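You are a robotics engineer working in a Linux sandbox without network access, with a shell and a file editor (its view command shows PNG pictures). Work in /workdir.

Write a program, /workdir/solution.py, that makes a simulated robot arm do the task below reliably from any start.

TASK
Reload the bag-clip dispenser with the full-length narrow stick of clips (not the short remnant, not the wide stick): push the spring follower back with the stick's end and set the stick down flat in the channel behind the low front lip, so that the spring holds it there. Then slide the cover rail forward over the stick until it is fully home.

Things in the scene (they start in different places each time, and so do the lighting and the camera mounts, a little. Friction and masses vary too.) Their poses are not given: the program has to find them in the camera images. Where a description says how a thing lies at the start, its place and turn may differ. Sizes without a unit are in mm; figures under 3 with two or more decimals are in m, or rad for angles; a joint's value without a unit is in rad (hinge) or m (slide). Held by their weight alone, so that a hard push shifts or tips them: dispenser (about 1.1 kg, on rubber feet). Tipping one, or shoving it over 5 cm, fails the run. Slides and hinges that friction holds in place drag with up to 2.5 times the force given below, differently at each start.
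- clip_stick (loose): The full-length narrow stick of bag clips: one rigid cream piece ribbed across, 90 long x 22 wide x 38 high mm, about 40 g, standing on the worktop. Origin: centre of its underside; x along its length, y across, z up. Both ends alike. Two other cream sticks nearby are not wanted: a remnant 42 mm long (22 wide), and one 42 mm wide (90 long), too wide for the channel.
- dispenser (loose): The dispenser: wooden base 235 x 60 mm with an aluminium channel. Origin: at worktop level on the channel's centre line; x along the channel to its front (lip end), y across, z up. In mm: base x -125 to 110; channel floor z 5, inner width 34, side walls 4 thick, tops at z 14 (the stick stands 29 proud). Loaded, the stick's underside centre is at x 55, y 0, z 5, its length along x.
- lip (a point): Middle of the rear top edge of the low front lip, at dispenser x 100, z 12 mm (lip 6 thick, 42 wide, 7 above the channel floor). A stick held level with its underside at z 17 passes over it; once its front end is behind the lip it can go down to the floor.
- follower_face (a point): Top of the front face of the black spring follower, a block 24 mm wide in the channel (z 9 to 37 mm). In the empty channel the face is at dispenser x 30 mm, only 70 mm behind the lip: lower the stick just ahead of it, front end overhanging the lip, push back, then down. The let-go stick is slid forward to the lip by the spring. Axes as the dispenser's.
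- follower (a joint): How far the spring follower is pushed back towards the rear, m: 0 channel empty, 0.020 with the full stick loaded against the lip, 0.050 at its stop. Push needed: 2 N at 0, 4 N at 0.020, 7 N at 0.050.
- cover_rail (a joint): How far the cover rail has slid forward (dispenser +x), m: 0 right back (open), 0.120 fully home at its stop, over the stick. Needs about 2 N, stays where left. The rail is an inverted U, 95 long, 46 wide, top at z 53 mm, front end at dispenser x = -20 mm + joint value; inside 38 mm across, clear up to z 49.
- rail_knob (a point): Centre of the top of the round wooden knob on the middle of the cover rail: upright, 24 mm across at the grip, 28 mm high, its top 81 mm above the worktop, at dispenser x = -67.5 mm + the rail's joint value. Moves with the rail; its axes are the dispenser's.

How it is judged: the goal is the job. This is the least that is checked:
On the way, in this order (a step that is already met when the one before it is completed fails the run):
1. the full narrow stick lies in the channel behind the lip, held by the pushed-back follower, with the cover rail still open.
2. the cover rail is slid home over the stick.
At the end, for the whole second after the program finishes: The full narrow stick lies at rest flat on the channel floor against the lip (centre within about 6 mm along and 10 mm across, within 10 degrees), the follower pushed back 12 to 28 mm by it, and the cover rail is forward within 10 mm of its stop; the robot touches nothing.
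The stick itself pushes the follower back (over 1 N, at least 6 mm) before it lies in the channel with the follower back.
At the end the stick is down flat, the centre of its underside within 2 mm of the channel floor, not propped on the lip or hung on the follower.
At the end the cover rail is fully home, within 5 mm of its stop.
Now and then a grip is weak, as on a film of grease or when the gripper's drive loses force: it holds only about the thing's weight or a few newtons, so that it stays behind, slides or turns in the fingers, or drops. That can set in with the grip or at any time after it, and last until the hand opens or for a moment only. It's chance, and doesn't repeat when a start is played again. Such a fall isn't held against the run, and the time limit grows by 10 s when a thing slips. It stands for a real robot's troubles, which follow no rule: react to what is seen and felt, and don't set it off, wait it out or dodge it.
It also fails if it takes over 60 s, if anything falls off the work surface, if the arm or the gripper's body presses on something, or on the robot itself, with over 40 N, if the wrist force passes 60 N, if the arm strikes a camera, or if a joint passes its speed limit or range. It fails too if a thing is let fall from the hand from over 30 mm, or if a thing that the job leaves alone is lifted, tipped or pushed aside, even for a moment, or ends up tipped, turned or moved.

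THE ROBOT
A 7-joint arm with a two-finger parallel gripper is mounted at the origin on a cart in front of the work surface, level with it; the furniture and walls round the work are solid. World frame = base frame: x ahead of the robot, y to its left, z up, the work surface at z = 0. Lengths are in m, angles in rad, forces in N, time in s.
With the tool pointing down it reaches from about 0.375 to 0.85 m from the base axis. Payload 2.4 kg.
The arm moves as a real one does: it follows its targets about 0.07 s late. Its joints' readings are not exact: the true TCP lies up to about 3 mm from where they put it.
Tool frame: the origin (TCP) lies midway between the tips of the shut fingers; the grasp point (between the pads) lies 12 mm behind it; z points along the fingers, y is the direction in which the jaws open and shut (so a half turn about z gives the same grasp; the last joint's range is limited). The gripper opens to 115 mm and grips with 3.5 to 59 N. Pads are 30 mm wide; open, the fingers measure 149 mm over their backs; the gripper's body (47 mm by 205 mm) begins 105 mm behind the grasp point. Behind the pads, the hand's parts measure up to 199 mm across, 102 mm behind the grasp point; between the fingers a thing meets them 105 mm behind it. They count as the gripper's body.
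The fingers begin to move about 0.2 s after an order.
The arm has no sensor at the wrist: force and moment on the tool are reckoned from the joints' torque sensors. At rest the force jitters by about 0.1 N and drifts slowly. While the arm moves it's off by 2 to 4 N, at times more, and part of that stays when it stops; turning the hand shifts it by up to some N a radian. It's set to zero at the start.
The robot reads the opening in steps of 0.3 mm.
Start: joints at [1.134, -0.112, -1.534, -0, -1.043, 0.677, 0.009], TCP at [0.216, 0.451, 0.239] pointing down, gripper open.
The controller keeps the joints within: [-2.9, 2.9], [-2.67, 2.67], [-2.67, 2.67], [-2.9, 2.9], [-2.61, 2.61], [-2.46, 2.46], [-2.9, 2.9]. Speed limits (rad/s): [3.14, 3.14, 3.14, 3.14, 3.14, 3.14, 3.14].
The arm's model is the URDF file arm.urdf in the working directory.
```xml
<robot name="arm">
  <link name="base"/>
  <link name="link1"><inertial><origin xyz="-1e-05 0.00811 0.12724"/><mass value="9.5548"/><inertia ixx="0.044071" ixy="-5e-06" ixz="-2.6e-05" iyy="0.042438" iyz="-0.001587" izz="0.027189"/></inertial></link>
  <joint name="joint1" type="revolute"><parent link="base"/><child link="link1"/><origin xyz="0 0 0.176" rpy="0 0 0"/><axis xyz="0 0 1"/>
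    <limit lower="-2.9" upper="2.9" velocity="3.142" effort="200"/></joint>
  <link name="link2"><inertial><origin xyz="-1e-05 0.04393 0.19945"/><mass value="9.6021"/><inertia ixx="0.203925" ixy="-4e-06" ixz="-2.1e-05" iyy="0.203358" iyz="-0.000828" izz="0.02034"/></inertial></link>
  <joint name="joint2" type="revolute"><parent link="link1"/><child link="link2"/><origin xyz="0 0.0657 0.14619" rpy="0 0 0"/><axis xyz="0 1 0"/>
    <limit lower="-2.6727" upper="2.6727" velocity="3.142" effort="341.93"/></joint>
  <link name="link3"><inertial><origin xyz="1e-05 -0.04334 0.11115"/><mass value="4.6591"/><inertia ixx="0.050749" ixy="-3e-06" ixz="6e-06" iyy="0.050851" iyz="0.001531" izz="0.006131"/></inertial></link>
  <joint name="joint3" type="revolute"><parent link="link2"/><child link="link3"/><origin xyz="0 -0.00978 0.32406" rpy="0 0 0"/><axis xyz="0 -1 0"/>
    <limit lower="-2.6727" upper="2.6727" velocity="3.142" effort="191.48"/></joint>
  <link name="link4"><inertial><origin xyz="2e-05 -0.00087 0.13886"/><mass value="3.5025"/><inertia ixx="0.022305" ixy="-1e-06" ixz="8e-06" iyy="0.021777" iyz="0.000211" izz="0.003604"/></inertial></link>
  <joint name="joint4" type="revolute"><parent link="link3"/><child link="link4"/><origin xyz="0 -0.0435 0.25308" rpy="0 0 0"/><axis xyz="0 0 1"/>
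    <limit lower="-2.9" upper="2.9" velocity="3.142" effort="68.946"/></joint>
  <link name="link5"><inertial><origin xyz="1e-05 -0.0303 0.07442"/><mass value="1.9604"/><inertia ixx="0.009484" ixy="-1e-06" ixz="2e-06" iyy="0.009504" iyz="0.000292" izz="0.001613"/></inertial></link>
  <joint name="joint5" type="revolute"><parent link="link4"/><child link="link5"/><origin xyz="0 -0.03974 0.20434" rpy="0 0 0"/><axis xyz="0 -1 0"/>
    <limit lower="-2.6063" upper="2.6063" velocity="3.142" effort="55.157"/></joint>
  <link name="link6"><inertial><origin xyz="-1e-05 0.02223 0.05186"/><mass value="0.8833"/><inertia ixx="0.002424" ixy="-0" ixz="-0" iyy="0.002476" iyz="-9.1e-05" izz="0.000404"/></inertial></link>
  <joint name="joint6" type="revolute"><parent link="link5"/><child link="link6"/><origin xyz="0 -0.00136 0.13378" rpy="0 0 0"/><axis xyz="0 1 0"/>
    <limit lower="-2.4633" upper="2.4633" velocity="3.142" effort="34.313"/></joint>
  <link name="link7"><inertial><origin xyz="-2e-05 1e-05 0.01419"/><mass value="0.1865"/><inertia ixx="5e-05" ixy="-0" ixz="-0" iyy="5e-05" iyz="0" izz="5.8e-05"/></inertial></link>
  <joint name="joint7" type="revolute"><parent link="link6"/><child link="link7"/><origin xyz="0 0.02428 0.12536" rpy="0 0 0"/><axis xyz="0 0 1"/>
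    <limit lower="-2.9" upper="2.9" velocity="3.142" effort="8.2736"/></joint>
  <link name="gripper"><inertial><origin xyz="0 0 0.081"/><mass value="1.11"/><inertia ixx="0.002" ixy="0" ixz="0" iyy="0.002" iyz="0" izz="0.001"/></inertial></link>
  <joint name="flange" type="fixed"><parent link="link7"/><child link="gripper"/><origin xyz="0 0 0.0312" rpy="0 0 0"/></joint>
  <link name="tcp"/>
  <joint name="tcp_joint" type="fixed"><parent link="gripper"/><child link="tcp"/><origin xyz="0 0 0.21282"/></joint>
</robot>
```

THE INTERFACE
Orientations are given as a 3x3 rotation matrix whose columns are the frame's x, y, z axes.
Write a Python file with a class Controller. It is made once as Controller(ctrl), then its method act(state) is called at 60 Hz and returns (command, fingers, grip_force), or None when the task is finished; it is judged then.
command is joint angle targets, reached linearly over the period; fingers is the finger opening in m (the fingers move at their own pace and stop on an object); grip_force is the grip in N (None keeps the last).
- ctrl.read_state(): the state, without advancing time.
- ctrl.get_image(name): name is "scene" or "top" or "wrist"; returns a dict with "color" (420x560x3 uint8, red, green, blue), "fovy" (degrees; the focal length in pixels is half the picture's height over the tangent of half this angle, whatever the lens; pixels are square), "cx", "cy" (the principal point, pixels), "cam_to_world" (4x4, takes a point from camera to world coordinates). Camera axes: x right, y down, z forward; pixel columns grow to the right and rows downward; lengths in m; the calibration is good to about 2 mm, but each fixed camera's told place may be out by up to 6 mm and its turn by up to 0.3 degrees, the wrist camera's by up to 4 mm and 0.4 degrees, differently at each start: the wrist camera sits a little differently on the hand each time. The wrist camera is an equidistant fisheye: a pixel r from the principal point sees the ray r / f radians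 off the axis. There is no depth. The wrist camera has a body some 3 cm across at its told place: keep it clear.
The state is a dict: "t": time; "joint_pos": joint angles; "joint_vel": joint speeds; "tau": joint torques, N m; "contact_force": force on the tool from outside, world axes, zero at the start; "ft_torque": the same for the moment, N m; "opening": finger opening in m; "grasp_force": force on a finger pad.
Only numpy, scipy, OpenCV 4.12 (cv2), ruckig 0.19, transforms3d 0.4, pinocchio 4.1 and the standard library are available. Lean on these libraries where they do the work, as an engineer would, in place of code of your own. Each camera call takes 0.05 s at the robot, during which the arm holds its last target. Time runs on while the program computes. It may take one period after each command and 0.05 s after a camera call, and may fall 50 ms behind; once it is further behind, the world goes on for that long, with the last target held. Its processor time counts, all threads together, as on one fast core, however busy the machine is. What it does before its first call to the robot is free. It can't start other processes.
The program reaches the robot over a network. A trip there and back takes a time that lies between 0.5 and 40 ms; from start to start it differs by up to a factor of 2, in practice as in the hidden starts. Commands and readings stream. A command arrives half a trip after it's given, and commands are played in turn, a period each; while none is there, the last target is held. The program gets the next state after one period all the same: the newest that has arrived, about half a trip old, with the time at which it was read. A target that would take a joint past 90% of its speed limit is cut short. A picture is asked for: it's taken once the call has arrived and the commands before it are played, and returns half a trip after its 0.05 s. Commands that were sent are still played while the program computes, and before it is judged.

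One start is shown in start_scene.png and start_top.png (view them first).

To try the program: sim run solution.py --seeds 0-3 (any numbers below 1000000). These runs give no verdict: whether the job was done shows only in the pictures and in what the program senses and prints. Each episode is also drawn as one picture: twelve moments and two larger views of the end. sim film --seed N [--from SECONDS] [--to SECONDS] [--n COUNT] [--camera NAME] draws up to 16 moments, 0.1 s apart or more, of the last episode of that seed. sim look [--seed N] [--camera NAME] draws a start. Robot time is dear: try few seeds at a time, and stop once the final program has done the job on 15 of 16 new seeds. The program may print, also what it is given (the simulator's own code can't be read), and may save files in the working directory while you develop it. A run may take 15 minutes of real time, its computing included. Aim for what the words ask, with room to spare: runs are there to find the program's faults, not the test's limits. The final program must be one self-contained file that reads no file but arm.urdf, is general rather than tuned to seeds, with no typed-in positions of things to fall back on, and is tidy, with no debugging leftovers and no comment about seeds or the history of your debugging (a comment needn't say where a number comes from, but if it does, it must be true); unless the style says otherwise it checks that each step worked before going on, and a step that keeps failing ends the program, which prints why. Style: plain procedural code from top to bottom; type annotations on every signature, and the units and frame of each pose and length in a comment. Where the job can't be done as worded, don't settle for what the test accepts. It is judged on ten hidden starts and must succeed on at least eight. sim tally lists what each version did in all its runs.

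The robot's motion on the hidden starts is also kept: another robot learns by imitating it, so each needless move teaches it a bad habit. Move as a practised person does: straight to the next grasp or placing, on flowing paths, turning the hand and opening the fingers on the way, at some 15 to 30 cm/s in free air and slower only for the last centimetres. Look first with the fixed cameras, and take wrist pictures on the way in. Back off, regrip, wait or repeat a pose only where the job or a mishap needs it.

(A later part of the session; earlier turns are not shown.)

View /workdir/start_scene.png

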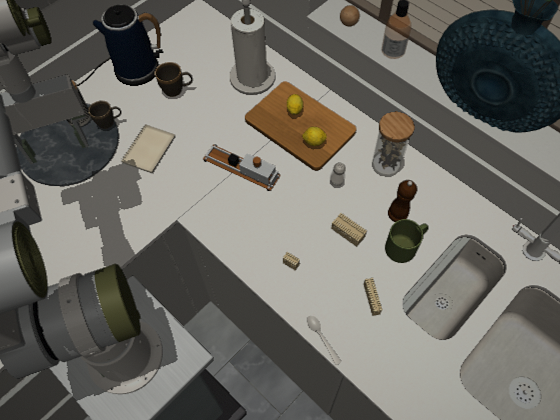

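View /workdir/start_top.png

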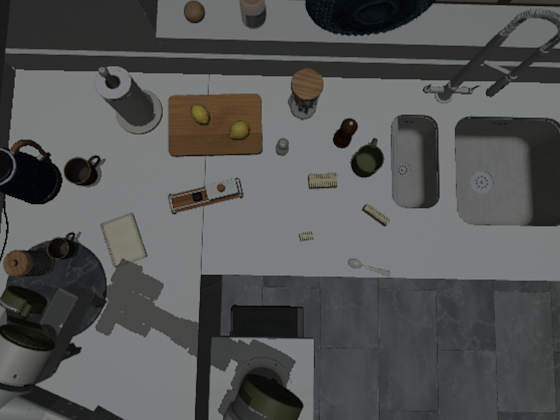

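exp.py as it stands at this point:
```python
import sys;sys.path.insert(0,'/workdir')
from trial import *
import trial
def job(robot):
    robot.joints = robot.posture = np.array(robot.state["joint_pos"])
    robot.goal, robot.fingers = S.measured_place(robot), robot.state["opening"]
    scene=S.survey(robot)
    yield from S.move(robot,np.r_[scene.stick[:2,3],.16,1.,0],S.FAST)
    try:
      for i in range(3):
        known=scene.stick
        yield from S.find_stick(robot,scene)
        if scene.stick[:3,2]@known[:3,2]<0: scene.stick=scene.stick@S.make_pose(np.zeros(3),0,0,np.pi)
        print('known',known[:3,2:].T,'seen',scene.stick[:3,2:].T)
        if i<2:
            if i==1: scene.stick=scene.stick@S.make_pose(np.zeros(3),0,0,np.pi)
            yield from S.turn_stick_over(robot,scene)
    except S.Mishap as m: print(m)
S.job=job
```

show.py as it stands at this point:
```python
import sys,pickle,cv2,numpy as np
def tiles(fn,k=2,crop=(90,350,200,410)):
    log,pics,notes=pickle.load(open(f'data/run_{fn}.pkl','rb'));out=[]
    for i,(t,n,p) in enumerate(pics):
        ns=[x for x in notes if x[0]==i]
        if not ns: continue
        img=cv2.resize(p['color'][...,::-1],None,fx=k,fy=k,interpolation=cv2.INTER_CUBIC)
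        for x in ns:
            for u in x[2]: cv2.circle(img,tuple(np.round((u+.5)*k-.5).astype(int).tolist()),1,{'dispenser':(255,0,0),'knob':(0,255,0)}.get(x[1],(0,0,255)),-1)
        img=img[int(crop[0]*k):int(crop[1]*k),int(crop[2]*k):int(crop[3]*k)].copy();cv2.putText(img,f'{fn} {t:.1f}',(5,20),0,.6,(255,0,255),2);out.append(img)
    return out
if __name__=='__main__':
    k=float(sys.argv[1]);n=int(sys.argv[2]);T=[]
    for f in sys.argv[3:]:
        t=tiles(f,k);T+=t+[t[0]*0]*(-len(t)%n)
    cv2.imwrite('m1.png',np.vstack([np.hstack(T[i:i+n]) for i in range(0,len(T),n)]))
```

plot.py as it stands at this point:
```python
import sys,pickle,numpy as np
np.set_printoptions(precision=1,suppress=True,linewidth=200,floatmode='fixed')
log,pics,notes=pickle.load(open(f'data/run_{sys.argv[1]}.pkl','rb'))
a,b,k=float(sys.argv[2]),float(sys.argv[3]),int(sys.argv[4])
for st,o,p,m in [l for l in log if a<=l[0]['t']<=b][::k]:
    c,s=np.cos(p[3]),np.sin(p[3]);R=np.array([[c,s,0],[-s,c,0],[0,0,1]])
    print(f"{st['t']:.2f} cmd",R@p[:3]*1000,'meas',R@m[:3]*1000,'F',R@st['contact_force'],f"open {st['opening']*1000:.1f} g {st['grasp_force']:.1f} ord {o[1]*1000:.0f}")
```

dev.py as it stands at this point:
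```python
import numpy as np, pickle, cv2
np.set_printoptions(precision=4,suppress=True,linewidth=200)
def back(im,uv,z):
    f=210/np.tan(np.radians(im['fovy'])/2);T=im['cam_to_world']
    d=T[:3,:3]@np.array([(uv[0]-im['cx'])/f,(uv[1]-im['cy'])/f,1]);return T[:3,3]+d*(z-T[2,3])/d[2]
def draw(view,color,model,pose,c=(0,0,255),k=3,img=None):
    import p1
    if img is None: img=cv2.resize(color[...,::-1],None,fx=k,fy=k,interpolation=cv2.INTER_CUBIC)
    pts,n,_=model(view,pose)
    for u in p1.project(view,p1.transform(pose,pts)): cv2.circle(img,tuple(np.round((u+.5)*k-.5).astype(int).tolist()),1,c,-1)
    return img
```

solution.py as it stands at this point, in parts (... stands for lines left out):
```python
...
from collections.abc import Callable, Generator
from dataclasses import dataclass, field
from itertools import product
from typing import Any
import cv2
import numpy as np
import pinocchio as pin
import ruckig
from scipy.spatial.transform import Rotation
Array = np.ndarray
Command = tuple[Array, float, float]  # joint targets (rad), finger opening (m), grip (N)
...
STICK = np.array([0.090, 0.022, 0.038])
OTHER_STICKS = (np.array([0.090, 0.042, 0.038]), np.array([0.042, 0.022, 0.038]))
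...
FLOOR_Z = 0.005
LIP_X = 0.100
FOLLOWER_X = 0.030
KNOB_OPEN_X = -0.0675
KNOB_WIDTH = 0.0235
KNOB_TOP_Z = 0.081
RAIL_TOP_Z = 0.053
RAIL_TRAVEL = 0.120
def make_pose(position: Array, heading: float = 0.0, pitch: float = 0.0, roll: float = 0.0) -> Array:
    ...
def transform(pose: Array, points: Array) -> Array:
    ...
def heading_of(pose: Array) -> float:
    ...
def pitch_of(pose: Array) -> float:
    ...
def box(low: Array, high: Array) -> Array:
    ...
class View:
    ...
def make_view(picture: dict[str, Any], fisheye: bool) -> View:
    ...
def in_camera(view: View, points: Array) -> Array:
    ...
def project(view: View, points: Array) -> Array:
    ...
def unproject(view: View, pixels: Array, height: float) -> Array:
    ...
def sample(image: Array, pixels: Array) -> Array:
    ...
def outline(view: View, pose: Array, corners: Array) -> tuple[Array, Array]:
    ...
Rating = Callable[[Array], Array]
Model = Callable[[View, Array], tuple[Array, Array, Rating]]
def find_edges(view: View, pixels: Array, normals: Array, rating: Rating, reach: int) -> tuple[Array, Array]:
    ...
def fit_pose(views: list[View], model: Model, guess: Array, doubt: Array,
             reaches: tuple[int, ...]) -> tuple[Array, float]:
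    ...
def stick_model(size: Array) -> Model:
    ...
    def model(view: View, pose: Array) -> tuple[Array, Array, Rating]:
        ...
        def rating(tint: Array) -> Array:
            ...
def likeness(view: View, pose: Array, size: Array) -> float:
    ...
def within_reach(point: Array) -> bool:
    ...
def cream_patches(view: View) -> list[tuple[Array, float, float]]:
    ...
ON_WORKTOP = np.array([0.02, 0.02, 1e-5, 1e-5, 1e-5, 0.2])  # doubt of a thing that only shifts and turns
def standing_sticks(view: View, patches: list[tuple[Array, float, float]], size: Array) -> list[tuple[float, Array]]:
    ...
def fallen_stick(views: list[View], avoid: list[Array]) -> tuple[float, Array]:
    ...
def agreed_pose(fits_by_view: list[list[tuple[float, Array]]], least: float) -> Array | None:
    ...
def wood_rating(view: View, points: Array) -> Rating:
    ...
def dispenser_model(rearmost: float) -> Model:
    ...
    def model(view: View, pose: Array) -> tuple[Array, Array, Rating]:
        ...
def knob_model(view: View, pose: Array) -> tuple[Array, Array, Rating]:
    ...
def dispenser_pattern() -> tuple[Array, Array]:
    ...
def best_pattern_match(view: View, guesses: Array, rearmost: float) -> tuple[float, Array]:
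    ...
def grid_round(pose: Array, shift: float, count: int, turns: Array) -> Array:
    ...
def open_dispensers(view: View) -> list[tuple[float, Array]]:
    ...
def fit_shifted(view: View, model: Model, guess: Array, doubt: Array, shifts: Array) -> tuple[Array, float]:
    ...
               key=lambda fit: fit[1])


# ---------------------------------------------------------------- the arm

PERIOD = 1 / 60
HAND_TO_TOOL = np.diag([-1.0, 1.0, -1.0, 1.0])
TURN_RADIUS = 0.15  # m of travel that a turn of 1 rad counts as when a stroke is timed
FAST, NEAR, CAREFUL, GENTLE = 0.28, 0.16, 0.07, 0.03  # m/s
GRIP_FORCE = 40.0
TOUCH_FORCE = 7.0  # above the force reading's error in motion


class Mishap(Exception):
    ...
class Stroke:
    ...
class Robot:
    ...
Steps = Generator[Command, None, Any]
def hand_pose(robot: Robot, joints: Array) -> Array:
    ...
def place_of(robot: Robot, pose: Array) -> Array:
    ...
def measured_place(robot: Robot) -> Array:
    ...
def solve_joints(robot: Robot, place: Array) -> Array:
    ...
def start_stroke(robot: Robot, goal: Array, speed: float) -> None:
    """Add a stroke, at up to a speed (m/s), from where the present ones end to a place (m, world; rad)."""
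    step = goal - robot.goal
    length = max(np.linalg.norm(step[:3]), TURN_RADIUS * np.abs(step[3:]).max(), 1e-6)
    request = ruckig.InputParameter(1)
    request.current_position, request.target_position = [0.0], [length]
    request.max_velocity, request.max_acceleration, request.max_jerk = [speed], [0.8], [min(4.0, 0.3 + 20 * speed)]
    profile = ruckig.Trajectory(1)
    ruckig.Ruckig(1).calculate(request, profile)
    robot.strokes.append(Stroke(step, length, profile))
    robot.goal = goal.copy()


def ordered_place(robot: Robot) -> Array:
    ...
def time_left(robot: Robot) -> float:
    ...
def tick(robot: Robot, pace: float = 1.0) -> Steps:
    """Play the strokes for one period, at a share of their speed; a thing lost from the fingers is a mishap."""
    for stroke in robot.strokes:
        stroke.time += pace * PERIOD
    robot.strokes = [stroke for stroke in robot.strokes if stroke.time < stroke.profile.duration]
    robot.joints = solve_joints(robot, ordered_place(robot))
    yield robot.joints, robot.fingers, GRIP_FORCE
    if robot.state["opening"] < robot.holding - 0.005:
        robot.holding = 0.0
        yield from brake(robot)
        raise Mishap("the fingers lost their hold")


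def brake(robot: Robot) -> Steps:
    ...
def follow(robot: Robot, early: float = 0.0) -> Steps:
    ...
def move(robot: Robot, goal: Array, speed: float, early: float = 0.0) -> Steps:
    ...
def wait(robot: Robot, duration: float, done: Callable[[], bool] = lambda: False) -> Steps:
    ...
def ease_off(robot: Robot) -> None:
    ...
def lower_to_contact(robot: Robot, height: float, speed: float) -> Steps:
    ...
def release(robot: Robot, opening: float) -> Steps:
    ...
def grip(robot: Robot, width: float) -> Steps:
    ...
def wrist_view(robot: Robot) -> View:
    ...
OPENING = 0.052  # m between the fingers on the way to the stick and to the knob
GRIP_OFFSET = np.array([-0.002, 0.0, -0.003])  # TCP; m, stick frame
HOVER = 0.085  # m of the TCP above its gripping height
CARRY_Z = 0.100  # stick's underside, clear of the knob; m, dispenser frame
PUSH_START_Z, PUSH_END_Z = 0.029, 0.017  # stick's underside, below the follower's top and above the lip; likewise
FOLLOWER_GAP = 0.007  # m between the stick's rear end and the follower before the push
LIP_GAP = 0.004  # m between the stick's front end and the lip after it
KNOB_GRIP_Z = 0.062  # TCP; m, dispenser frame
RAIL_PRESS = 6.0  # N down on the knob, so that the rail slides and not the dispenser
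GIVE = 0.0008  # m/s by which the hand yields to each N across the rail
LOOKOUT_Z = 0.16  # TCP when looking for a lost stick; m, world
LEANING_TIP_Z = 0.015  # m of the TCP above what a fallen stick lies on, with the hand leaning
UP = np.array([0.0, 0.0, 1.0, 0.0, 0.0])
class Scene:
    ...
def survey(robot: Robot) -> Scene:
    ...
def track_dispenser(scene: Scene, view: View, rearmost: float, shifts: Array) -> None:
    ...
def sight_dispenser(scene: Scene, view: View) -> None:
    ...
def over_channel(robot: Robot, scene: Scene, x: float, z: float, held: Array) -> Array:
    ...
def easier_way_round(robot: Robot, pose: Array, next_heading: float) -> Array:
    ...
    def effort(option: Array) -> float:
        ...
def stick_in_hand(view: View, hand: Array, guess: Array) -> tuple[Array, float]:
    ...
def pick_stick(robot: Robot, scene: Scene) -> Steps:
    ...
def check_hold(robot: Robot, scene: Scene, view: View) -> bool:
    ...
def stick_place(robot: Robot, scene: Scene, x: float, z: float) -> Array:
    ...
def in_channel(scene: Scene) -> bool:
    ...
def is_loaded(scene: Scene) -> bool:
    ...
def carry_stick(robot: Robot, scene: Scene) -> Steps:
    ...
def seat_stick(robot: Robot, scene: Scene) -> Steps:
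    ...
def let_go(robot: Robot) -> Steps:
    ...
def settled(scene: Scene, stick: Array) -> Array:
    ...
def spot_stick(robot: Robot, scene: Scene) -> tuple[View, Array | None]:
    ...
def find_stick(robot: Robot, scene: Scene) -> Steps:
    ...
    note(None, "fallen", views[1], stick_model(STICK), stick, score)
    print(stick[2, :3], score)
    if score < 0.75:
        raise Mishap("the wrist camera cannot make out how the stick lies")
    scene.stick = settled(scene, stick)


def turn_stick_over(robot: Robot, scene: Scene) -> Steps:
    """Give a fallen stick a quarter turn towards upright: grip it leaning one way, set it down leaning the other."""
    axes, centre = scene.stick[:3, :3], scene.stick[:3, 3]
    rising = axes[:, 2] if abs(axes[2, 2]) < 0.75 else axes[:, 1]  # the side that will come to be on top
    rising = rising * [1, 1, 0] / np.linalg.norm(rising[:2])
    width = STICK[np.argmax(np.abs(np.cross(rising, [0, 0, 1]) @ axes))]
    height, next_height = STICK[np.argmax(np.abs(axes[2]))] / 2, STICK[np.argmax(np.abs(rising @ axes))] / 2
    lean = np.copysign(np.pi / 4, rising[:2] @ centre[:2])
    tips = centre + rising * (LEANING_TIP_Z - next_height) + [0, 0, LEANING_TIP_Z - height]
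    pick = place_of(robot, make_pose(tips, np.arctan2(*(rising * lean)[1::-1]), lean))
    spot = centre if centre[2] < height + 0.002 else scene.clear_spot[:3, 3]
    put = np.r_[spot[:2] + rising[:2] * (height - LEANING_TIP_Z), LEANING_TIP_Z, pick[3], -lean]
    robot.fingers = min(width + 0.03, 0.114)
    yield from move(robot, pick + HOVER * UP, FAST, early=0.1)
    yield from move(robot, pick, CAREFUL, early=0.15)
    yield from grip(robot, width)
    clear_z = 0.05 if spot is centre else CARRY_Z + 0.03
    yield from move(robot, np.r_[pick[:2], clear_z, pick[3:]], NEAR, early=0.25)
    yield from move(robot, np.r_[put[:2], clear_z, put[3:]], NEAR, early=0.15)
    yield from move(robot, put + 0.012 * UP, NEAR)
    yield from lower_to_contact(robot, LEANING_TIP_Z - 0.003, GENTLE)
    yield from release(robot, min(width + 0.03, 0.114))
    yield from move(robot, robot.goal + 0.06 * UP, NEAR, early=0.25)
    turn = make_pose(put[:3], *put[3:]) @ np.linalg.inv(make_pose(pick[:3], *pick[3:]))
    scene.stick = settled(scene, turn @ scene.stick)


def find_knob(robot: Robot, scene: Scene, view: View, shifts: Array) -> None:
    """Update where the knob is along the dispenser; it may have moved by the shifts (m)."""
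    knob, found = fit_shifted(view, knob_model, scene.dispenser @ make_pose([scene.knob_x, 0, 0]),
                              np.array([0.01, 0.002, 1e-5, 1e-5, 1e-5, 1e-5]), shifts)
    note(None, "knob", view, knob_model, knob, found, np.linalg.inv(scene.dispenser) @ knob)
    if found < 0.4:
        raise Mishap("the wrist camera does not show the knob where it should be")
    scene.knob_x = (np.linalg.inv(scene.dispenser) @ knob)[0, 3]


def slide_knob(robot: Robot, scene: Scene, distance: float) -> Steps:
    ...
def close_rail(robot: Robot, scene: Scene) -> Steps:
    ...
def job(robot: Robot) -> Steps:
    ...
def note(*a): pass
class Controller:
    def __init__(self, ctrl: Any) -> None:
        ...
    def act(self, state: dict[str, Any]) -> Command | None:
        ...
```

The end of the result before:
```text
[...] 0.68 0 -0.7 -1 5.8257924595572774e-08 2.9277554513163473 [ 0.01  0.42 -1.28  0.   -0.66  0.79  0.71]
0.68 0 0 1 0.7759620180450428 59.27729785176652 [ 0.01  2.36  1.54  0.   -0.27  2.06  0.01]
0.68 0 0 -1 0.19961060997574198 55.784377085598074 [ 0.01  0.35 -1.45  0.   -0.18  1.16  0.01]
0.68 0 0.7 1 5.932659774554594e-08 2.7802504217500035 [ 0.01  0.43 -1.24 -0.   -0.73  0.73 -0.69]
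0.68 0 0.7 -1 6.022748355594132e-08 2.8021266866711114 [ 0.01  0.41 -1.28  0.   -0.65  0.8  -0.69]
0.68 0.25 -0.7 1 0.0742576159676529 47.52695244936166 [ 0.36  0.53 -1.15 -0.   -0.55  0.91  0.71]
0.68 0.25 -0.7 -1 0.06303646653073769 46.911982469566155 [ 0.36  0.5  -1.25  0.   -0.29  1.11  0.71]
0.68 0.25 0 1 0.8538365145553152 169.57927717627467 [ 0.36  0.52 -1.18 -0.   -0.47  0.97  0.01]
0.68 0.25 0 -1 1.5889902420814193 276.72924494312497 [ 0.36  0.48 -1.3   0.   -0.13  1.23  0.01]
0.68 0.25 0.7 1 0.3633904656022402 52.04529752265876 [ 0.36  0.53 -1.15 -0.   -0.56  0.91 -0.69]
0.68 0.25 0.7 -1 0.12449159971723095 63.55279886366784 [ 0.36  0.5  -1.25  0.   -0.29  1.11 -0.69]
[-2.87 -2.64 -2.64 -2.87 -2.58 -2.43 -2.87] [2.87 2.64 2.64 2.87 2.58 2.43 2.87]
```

```bash
cd /workdir; python - <<'E'
def rep(a,b):
    global s
    assert s.count(a)==1,a
    s=s.replace(a,b)
s=open('p2.py').read()
rep("TURN_RADIUS = 0.15  # m of travel that a turn of 1 rad counts as when a stroke is timed","TURN_RADII = np.array([0.15, 0.3])  # m of travel that 1 rad of heading and of pitch count as in a stroke's timing")
rep("TURN_RADIUS * np.abs(step[3:]).max()","np.abs(TURN_RADII * step[3:]).max()")
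rep("""    robot.joints = solve_joints(robot, ordered_place(robot))
""","""    joints = solve_joints(robot, ordered_place(robot))
    if np.any(np.abs(joints - robot.joints) > 0.8 * robot.model.velocityLimit * PERIOD):
        robot.goal, robot.strokes = place_of(robot, hand_pose(robot, robot.joints)), []
        raise Mishap("the place is out of the arm's reach")
    robot.joints = joints
""")
open('p2.py','w').write(s)
s=open('p3.py').read()
a=s.index("def turn_stick_over");b=s.index("def find_knob")
s=s[:a]+'''def room_at(scene: Scene, points: Array) -> Array:
    """Room (m, up to 0.1) for the leaning hand round world points (n, 3; m); less near the ends of its reach."""
    x, y, _ = transform(np.linalg.inv(scene.dispenser), points).T
    gaps = [np.hypot(np.maximum(np.abs(x) - 0.12, 0), y) - 0.03]
    gaps += [np.linalg.norm((points - pose[:3, 3])[:, :2], axis=1) - 0.04 for pose in scene.other_sticks]
    return np.minimum(np.min(gaps, axis=0), 0.1) - np.maximum(np.abs(np.hypot(*points.T[:2]) - 0.53) - 0.06, 0)


def roomy_spot(scene: Scene) -> Array:
    """A spot (m, world) on the worktop between the things, with room to turn the stick over."""
    corners = [scene.clear_spot, scene.dispenser, *scene.other_sticks]
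    shares = np.array(list(product(range(5), repeat=len(corners)))[1:], float)
    spots = shares / shares.sum(axis=1, keepdims=True) @ np.array([pose[:3, 3] for pose in corners]) * [1, 1, 0]
    return spots[np.argmax(room_at(scene, spots) - 0.05 * np.linalg.norm(spots - scene.stick[:3, 3], axis=1))]


def extent(stick: Array, direction: Array) -> float:
    """The stick's size (m) along whichever of its axes lies nearest a world direction."""
    return float(STICK[np.argmax(np.abs(direction @ stick[:3, :3]))])


def handle_stick(robot: Robot, scene: Scene, pick: Array, put: Array, lift: float) -> Steps:
    """Grip the fallen stick at one place (m, world; rad), lift it (m) and set it down at another."""
    width = extent(scene.stick, make_pose(pick[:3], *pick[3:])[:3, 1])
    robot.fingers = opening = min(width + 0.026, 0.114)
    yield from move(robot, pick + 0.07 * UP, FAST, early=0.1)
    yield from move(robot, pick, NEAR, early=0.15)
    yield from grip(robot, width)
    yield from move(robot, pick + lift * UP, FAST, early=0.25)
    yield from move(robot, put + lift * UP, FAST, early=0.2)
    yield from move(robot, put + 0.008 * UP, NEAR)
    yield from lower_to_contact(robot, put[2] - 0.003, GENTLE)
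    yield from release(robot, opening)
    yield from move(robot, robot.goal + 0.07 * UP, FAST, early=0.25)


def right_stick(robot: Robot, scene: Scene) -> Steps:
    """Take a fallen stick one step towards upright.

    It gets a quarter turn: the hand grips it leaning one way and sets it down leaning the other.
    Where there is no room or reach for that, it is first moved with the hand upright.
    """
    axes, centre = scene.stick[:3, :3], scene.stick[:3, 3]
    rising = axes[:, 2] if abs(axes[2, 2]) < 0.75 else axes[:, 1]  # the side that will come to be on top
    rising = rising * [1, 1, 0] / np.linalg.norm(rising[:2])
    height, next_height = extent(scene.stick, np.array([0, 0, 1])) / 2, extent(scene.stick, rising) / 2
    outward, spot = centre[:2] / np.linalg.norm(centre[:2]), roomy_spot(scene)
    room, best_room = room_at(scene, np.array([centre, spot]))
    reachable = abs(rising[:2] @ outward) < 0.6 or 0.5 < np.linalg.norm(centre[:2]) < 0.6
    if reachable and room > min(0.07, best_room - 0.02):
        lean = np.copysign(np.pi / 4, rising[:2] @ outward)
        tips = centre + rising * (LEANING_TIP_Z - next_height) + [0, 0, LEANING_TIP_Z - height]
        pick = place_of(robot, make_pose(tips, np.arctan2(rising[1] * lean, rising[0] * lean), lean))
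        put = np.r_[centre[:2] + rising[:2] * (height - LEANING_TIP_Z), LEANING_TIP_Z, pick[3], -lean]
        yield from handle_stick(robot, scene, pick, put, 0.04)
    else:
        grip_z = max(height - 0.003, 0.007)
        hand = make_pose(centre + [0, 0, grip_z - height], np.arctan2(rising[0], -rising[1]))
        bearing = np.arctan2(spot[1], spot[0])
        pick = place_of(robot, easier_way_round(robot, hand, bearing))
        yield from handle_stick(robot, scene, pick, np.r_[spot[:2], grip_z, bearing, 0], CARRY_Z)


'''+s[b:]
open('p3.py','w').write(s)
s=open('exp.py').read()
s=s[:s.index("    try:")]+'''    try:
      top=np.array([0,0,1.])
      for i in range(4):
        yield from S.find_stick(robot,scene)
        print('seen',scene.stick[:3,2:].T, scene.stick[:3,3])
        if i<3:
            if abs(scene.stick[2,2])<.5 and scene.stick[1,2]*sgn<0: scene.stick=scene.stick@S.make_pose(np.zeros(3),0,0,np.pi)
            if abs(scene.stick[2,2])>.5: sgn=np.sign(scene.stick[1,1])
            yield from S.right_stick(robot,scene)
    except S.Mishap as m: print(m)
S.job=job
'''
open('exp.py','w').write(s)
E
cat p1.py p2.py p3.py > solution.py; sim run exp.py --seeds 40
```

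```text
seed 40: ran (19.22 s)
  peaks (forces smoothed over 0.04 s; joint_speed as a share of its limit): {'wrist_N': 14.54, 'joint_speed': 0.42}
  printed:
    4.57 fallen [556.4 -89.2  12.2] h 137.3 p 3.1 found 0.96
    [-0.0544  0.0156  0.9984] 0.9558786729795525
    seen [[-0.     -0.      1.    ]
     [ 0.5564 -0.0892  0.019 ]] [ 0.5564 -0.0892  0.019 ]
    14.40 fallen [554.3 -87.7   4. ] h 137.1 p 5.2 found 0.96
    [-0.0902  0.9957 -0.0197] 0.9625265322287824
    seen [[ 0.6808  0.7325 -0.    ]
     [ 0.5543 -0.0877  0.011 ]] [ 0.5543 -0.0877  0.011 ]
    the fingers lost their hold
    data/run_3235.pkl
seed 40 drawn, picture: /workdir/pics/film_9_40.png
1 run
```

```bash
cd /workdir; python show.py 4 2 3235; python plot.py 3235 15.2 19 6
```

View /workdir/m1.png

View /workdir/pics/film_9_40.png

```text
15.20 cmd [ 295.3 -444.1  102.4] meas [ 290.5 -436.5  107.9] F [-1.8 -1.0 -0.1] open 113.9 g 0.0 ord 114
15.30 cmd [ 301.3 -450.0   97.7] meas [ 296.5 -443.4  105.6] F [-1.2  0.5 -0.7] open 113.9 g 0.0 ord 114
15.40 cmd [ 307.0 -455.7   93.1] meas [ 302.1 -450.6  101.5] F [-1.7 -0.6  0.1] open 113.9 g 0.0 ord 114
15.50 cmd [ 311.9 -460.5   89.2] meas [ 307.1 -457.8   95.8] F [-2.1 -1.2 -0.3] open 113.9 g 0.0 ord 114
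15.60 cmd [ 315.1 -463.8   86.6] meas [ 310.8 -462.9   90.3] F [-1.8 -0.7 -1.7] open 113.9 g 0.0 ord 114
15.70 cmd [ 316.7 -465.3   85.3] meas [ 313.5 -465.6   86.4] F [-1.3 -1.5 -0.0] open 113.9 g 0.0 ord 114
15.80 cmd [ 317.1 -465.7   84.9] meas [ 315.1 -467.0   84.8] F [-2.9  0.3 -0.6] open 113.9 g 0.0 ord 114
15.90 cmd [ 317.1 -465.7   83.0] meas [ 316.5 -467.3   85.4] F [-2.7  0.4 -0.7] open 113.9 g 0.0 ord 114
16.00 cmd [ 317.1 -465.7   75.9] meas [ 317.4 -467.0   84.8] F [-1.5  0.2 -0.4] open 113.9 g 0.0 ord 114
16.10 cmd [ 317.1 -465.7   62.9] meas [ 317.9 -466.3   78.4] F [-1.5 -1.1  0.2] open 113.9 g 0.0 ord 114
16.20 cmd [ 317.1 -465.7   47.2] meas [ 317.6 -465.8   63.6] F [-1.3 -1.2  1.0] open 113.9 g 0.0 ord 114
16.30 cmd [ 317.1 -465.7   32.0] meas [ 317.4 -465.0   46.1] F [-1.4  1.0 -0.6] open 113.9 g 0.0 ord 114
16.40 cmd [ 317.1 -465.7   20.8] meas [ 317.1 -464.4   30.1] F [-0.8 -0.9 -0.0] open 113.9 g 0.0 ord 114
16.50 cmd [ 317.1 -465.7   15.9] meas [ 316.9 -464.2   18.6] F [-1.8 -0.6 -1.6] open 113.9 g 0.0 ord 0
16.60 cmd [ 317.1 -465.7   15.0] meas [ 317.1 -464.4   14.3] F [-0.9 -0.7 -1.3] open 113.9 g 0.0 ord 0
16.70 cmd [ 317.1 -465.7   15.0] meas [ 317.2 -465.2   14.4] F [-0.5 -0.4 -0.8] open 113.9 g 0.0 ord 0
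16.80 cmd [ 317.1 -465.7   15.0] meas [ 317.1 -465.1   14.2] F [-0.8 -0.2 -0.7] open 106.4 g 0.0 ord 0
16.90 cmd [ 317.1 -465.7   15.0] meas [ 317.1 -465.4   14.3] F [-0.7 -0.8 -0.6] open 94.4 g 0.0 ord 0
17.00 cmd [ 317.1 -465.7   15.2] meas [ 317.2 -465.3   14.3] F [-0.8 -0.7 -0.6] open 89.6 g 40.0 ord 0
17.10 cmd [ 317.1 -465.7   18.1] meas [ 317.2 -465.3   14.3] F [-0.7 -0.6  0.1] open 89.6 g 40.0 ord 0
17.20 cmd [ 317.1 -465.7   26.5] meas [ 317.1 -464.8   15.6] F [-2.8 -0.9 -3.3] open 89.6 g 40.0 ord 0
17.30 cmd [ 317.1 -465.7   37.9] meas [ 317.6 -464.5   24.2] F [-0.7 -0.1 -1.9] open 89.6 g 40.0 ord 0
17.40 cmd [ 317.1 -465.7   48.3] meas [ 317.2 -465.8   36.9] F [-2.3 -0.4 -1.1] open 89.6 g 40.0 ord 0
17.50 cmd [ 317.1 -465.7   53.9] meas [ 317.3 -467.0   49.4] F [-1.1 -0.8 -0.5] open 89.9 g 22.4 ord 0
17.60 cmd [ 317.1 -465.7   55.0] meas [ 316.1 -467.5   55.1] F [-2.0 -1.1 -1.0] open 89.9 g 2.7 ord 0
17.70 cmd [ 317.1 -465.7   55.0] meas [ 314.5 -465.1   54.4] F [-1.8 -1.1 -1.0] open 83.1 g 0.0 ord 0
17.80 cmd [ 317.1 -465.7   55.0] meas [ 314.8 -462.6   53.7] F [-3.2 -1.8 -1.2] open 58.1 g 0.0 ord 0
```

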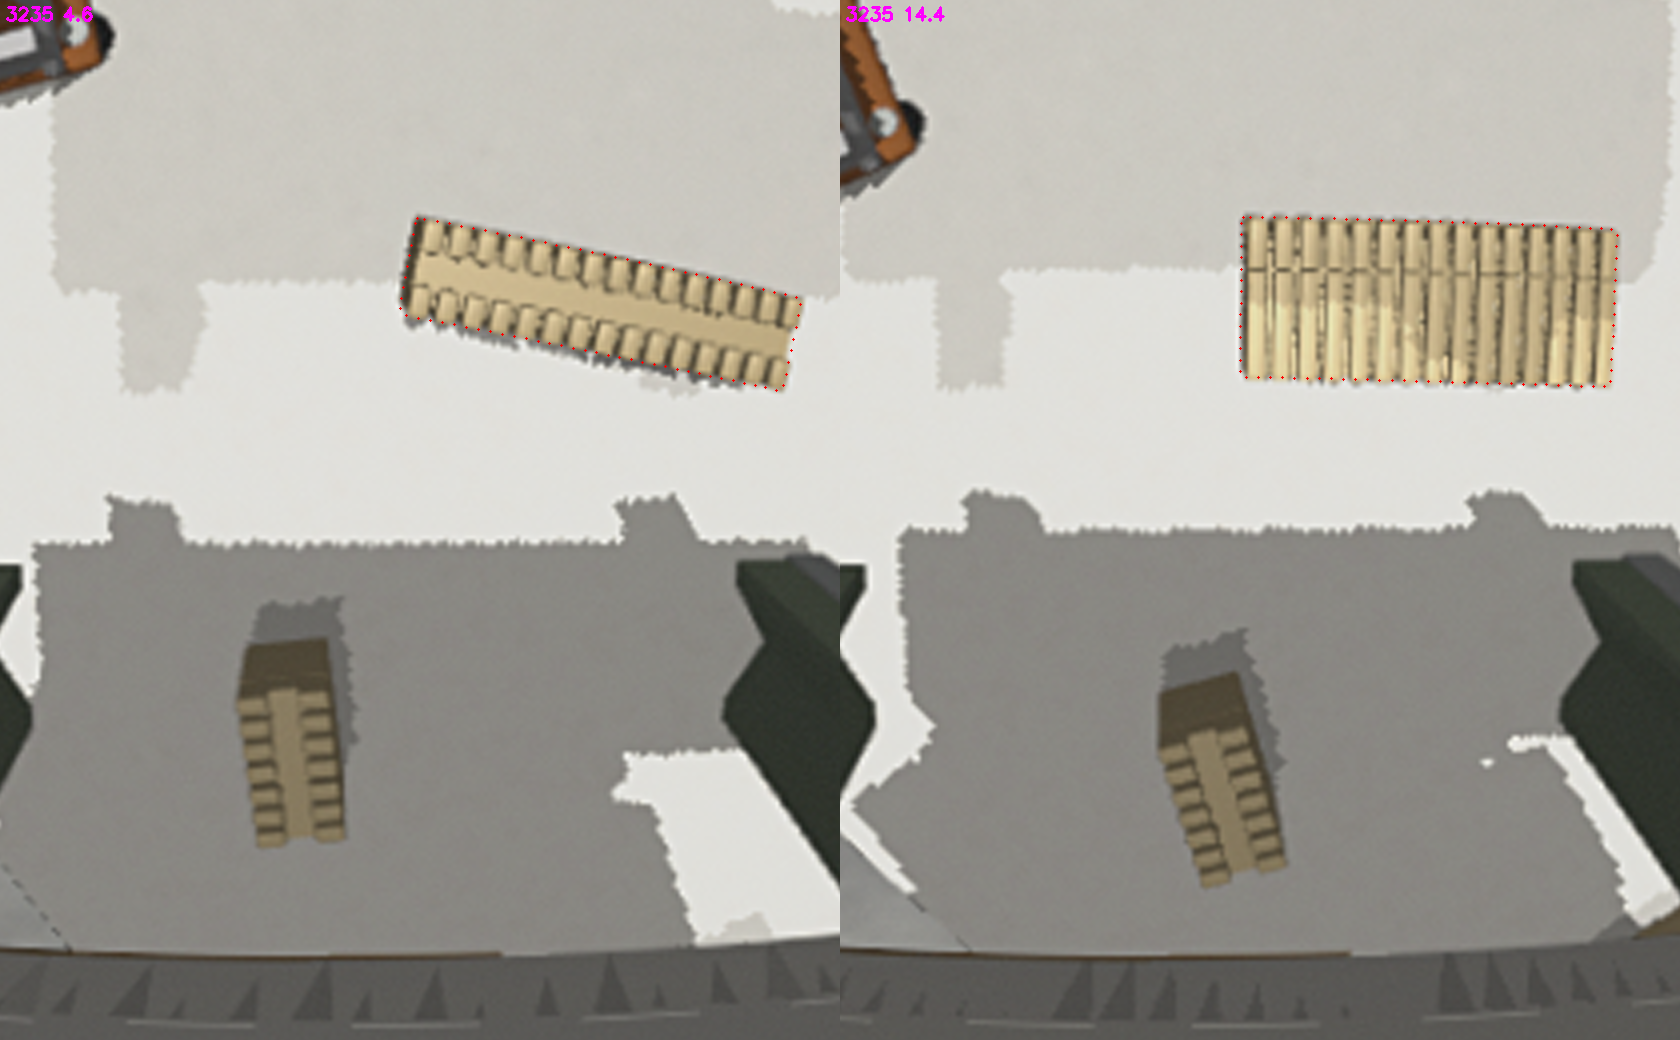

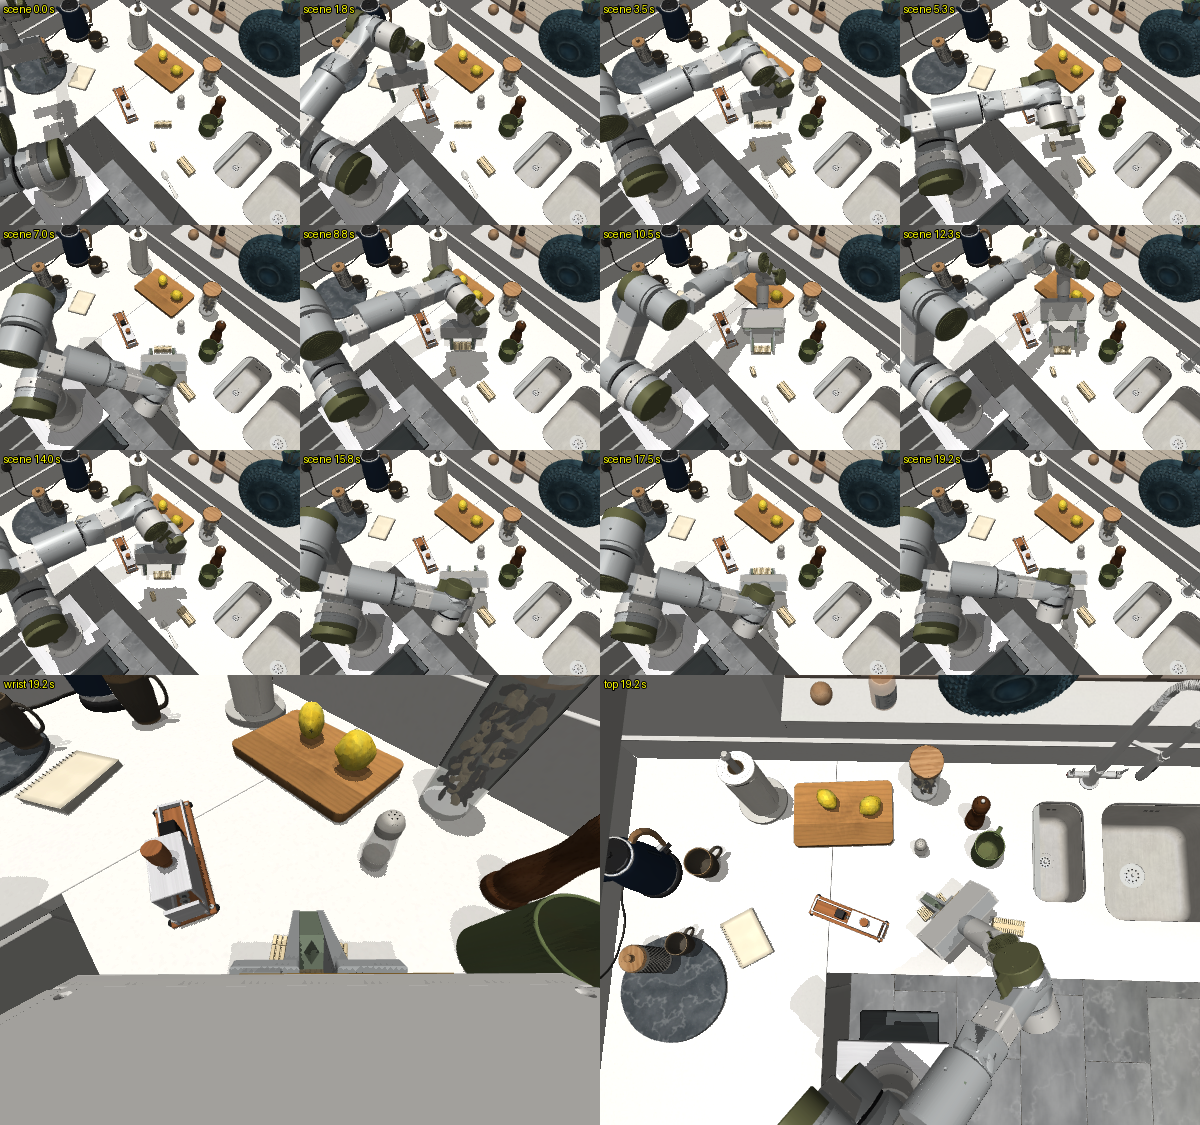

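```bash
cd /workdir; cp data/run_3235.pkl data/run_side1.pkl; sed -i 's/range(4)/range(3)/; s/if i<3/if i<2/' exp.py; sim run exp.py --seeds 15; python show.py 4 3 3315
cat > t6.py <<'E'
from dev import *
import solution as S
from solution import *
for inset in (0,.0003,.0005,.0008):
  o=[]
  for f in ('7842','9862','3832'):
    log,pics,notes=pickle.load(open(f'data/run_{f}.pkl','rb'))
    r=[]
    for n in notes[:2]:
        v=make_view(pics[n[0]][2],True);g=n[3].copy()
        p,fd=fit_pose([v],stick_model(STICK-2*inset),g,np.array([.01,.01,.01,1e-5,.1,.1]),(4,2,2));r+=[p[2,3]*1000-19,np.degrees(pitch_of(p)),fd]
    o.append(np.round(r,2))
  print(inset,o)
E
python t6.py
```

View /workdir/m1.png

```text
seed 15: ran (9.05 s, 0.15 s of it while the program computed)
  peaks (forces smoothed over 0.04 s; joint_speed as a share of its limit): {'wrist_N': 2.62, 'joint_speed': 0.21}
  printed:
    4.93 fallen [ 594.6 -144.2   20.2] h 43.6 p -1.9 found 0.87
    [ 0.0331 -0.0447  0.9985] 0.8709077234103336
    seen [[-0.     -0.      1.    ]
     [ 0.5946 -0.1442  0.019 ]] [ 0.5946 -0.1442  0.019 ]
    the fingers lost their hold
    data/run_3315.pkl
seed 15 drawn, picture: /workdir/pics/film_10_15.png
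1 run
0 [array([-4.47, -0.62,  0.95, -1.51, -2.07,  0.92]), array([-2.18, -0.49,  0.96,  0.63, -1.21,  0.9 ]), array([-5.82, -1.74,  0.96, -1.58, -0.63,  0.96])]
0.0003 [array([-1.43, -0.05,  0.96,  0.65, -2.95,  0.95]), array([ 1.15,  0.32,  0.97,  2.57, -1.04,  0.94]), array([-2.35, -0.34,  0.97,  1.16,  0.42,  0.95])]
0.0005 [array([ 0.7 ,  0.61,  0.96,  1.79, -0.7 ,  0.95]), array([3.46, 1.53, 0.97, 3.67, 0.14, 0.92]), array([-0.28,  0.2 ,  0.97,  7.97, -0.77,  0.85])]
0.0008 [array([ 6.38,  4.81,  0.94,  3.9 , -0.18,  0.93]), array([ 8.1 ,  5.32,  0.96, 12.25, -0.69,  0.85]), array([ 3.66,  2.62,  0.95, 12.9 , -0.49,  0.85])]
```

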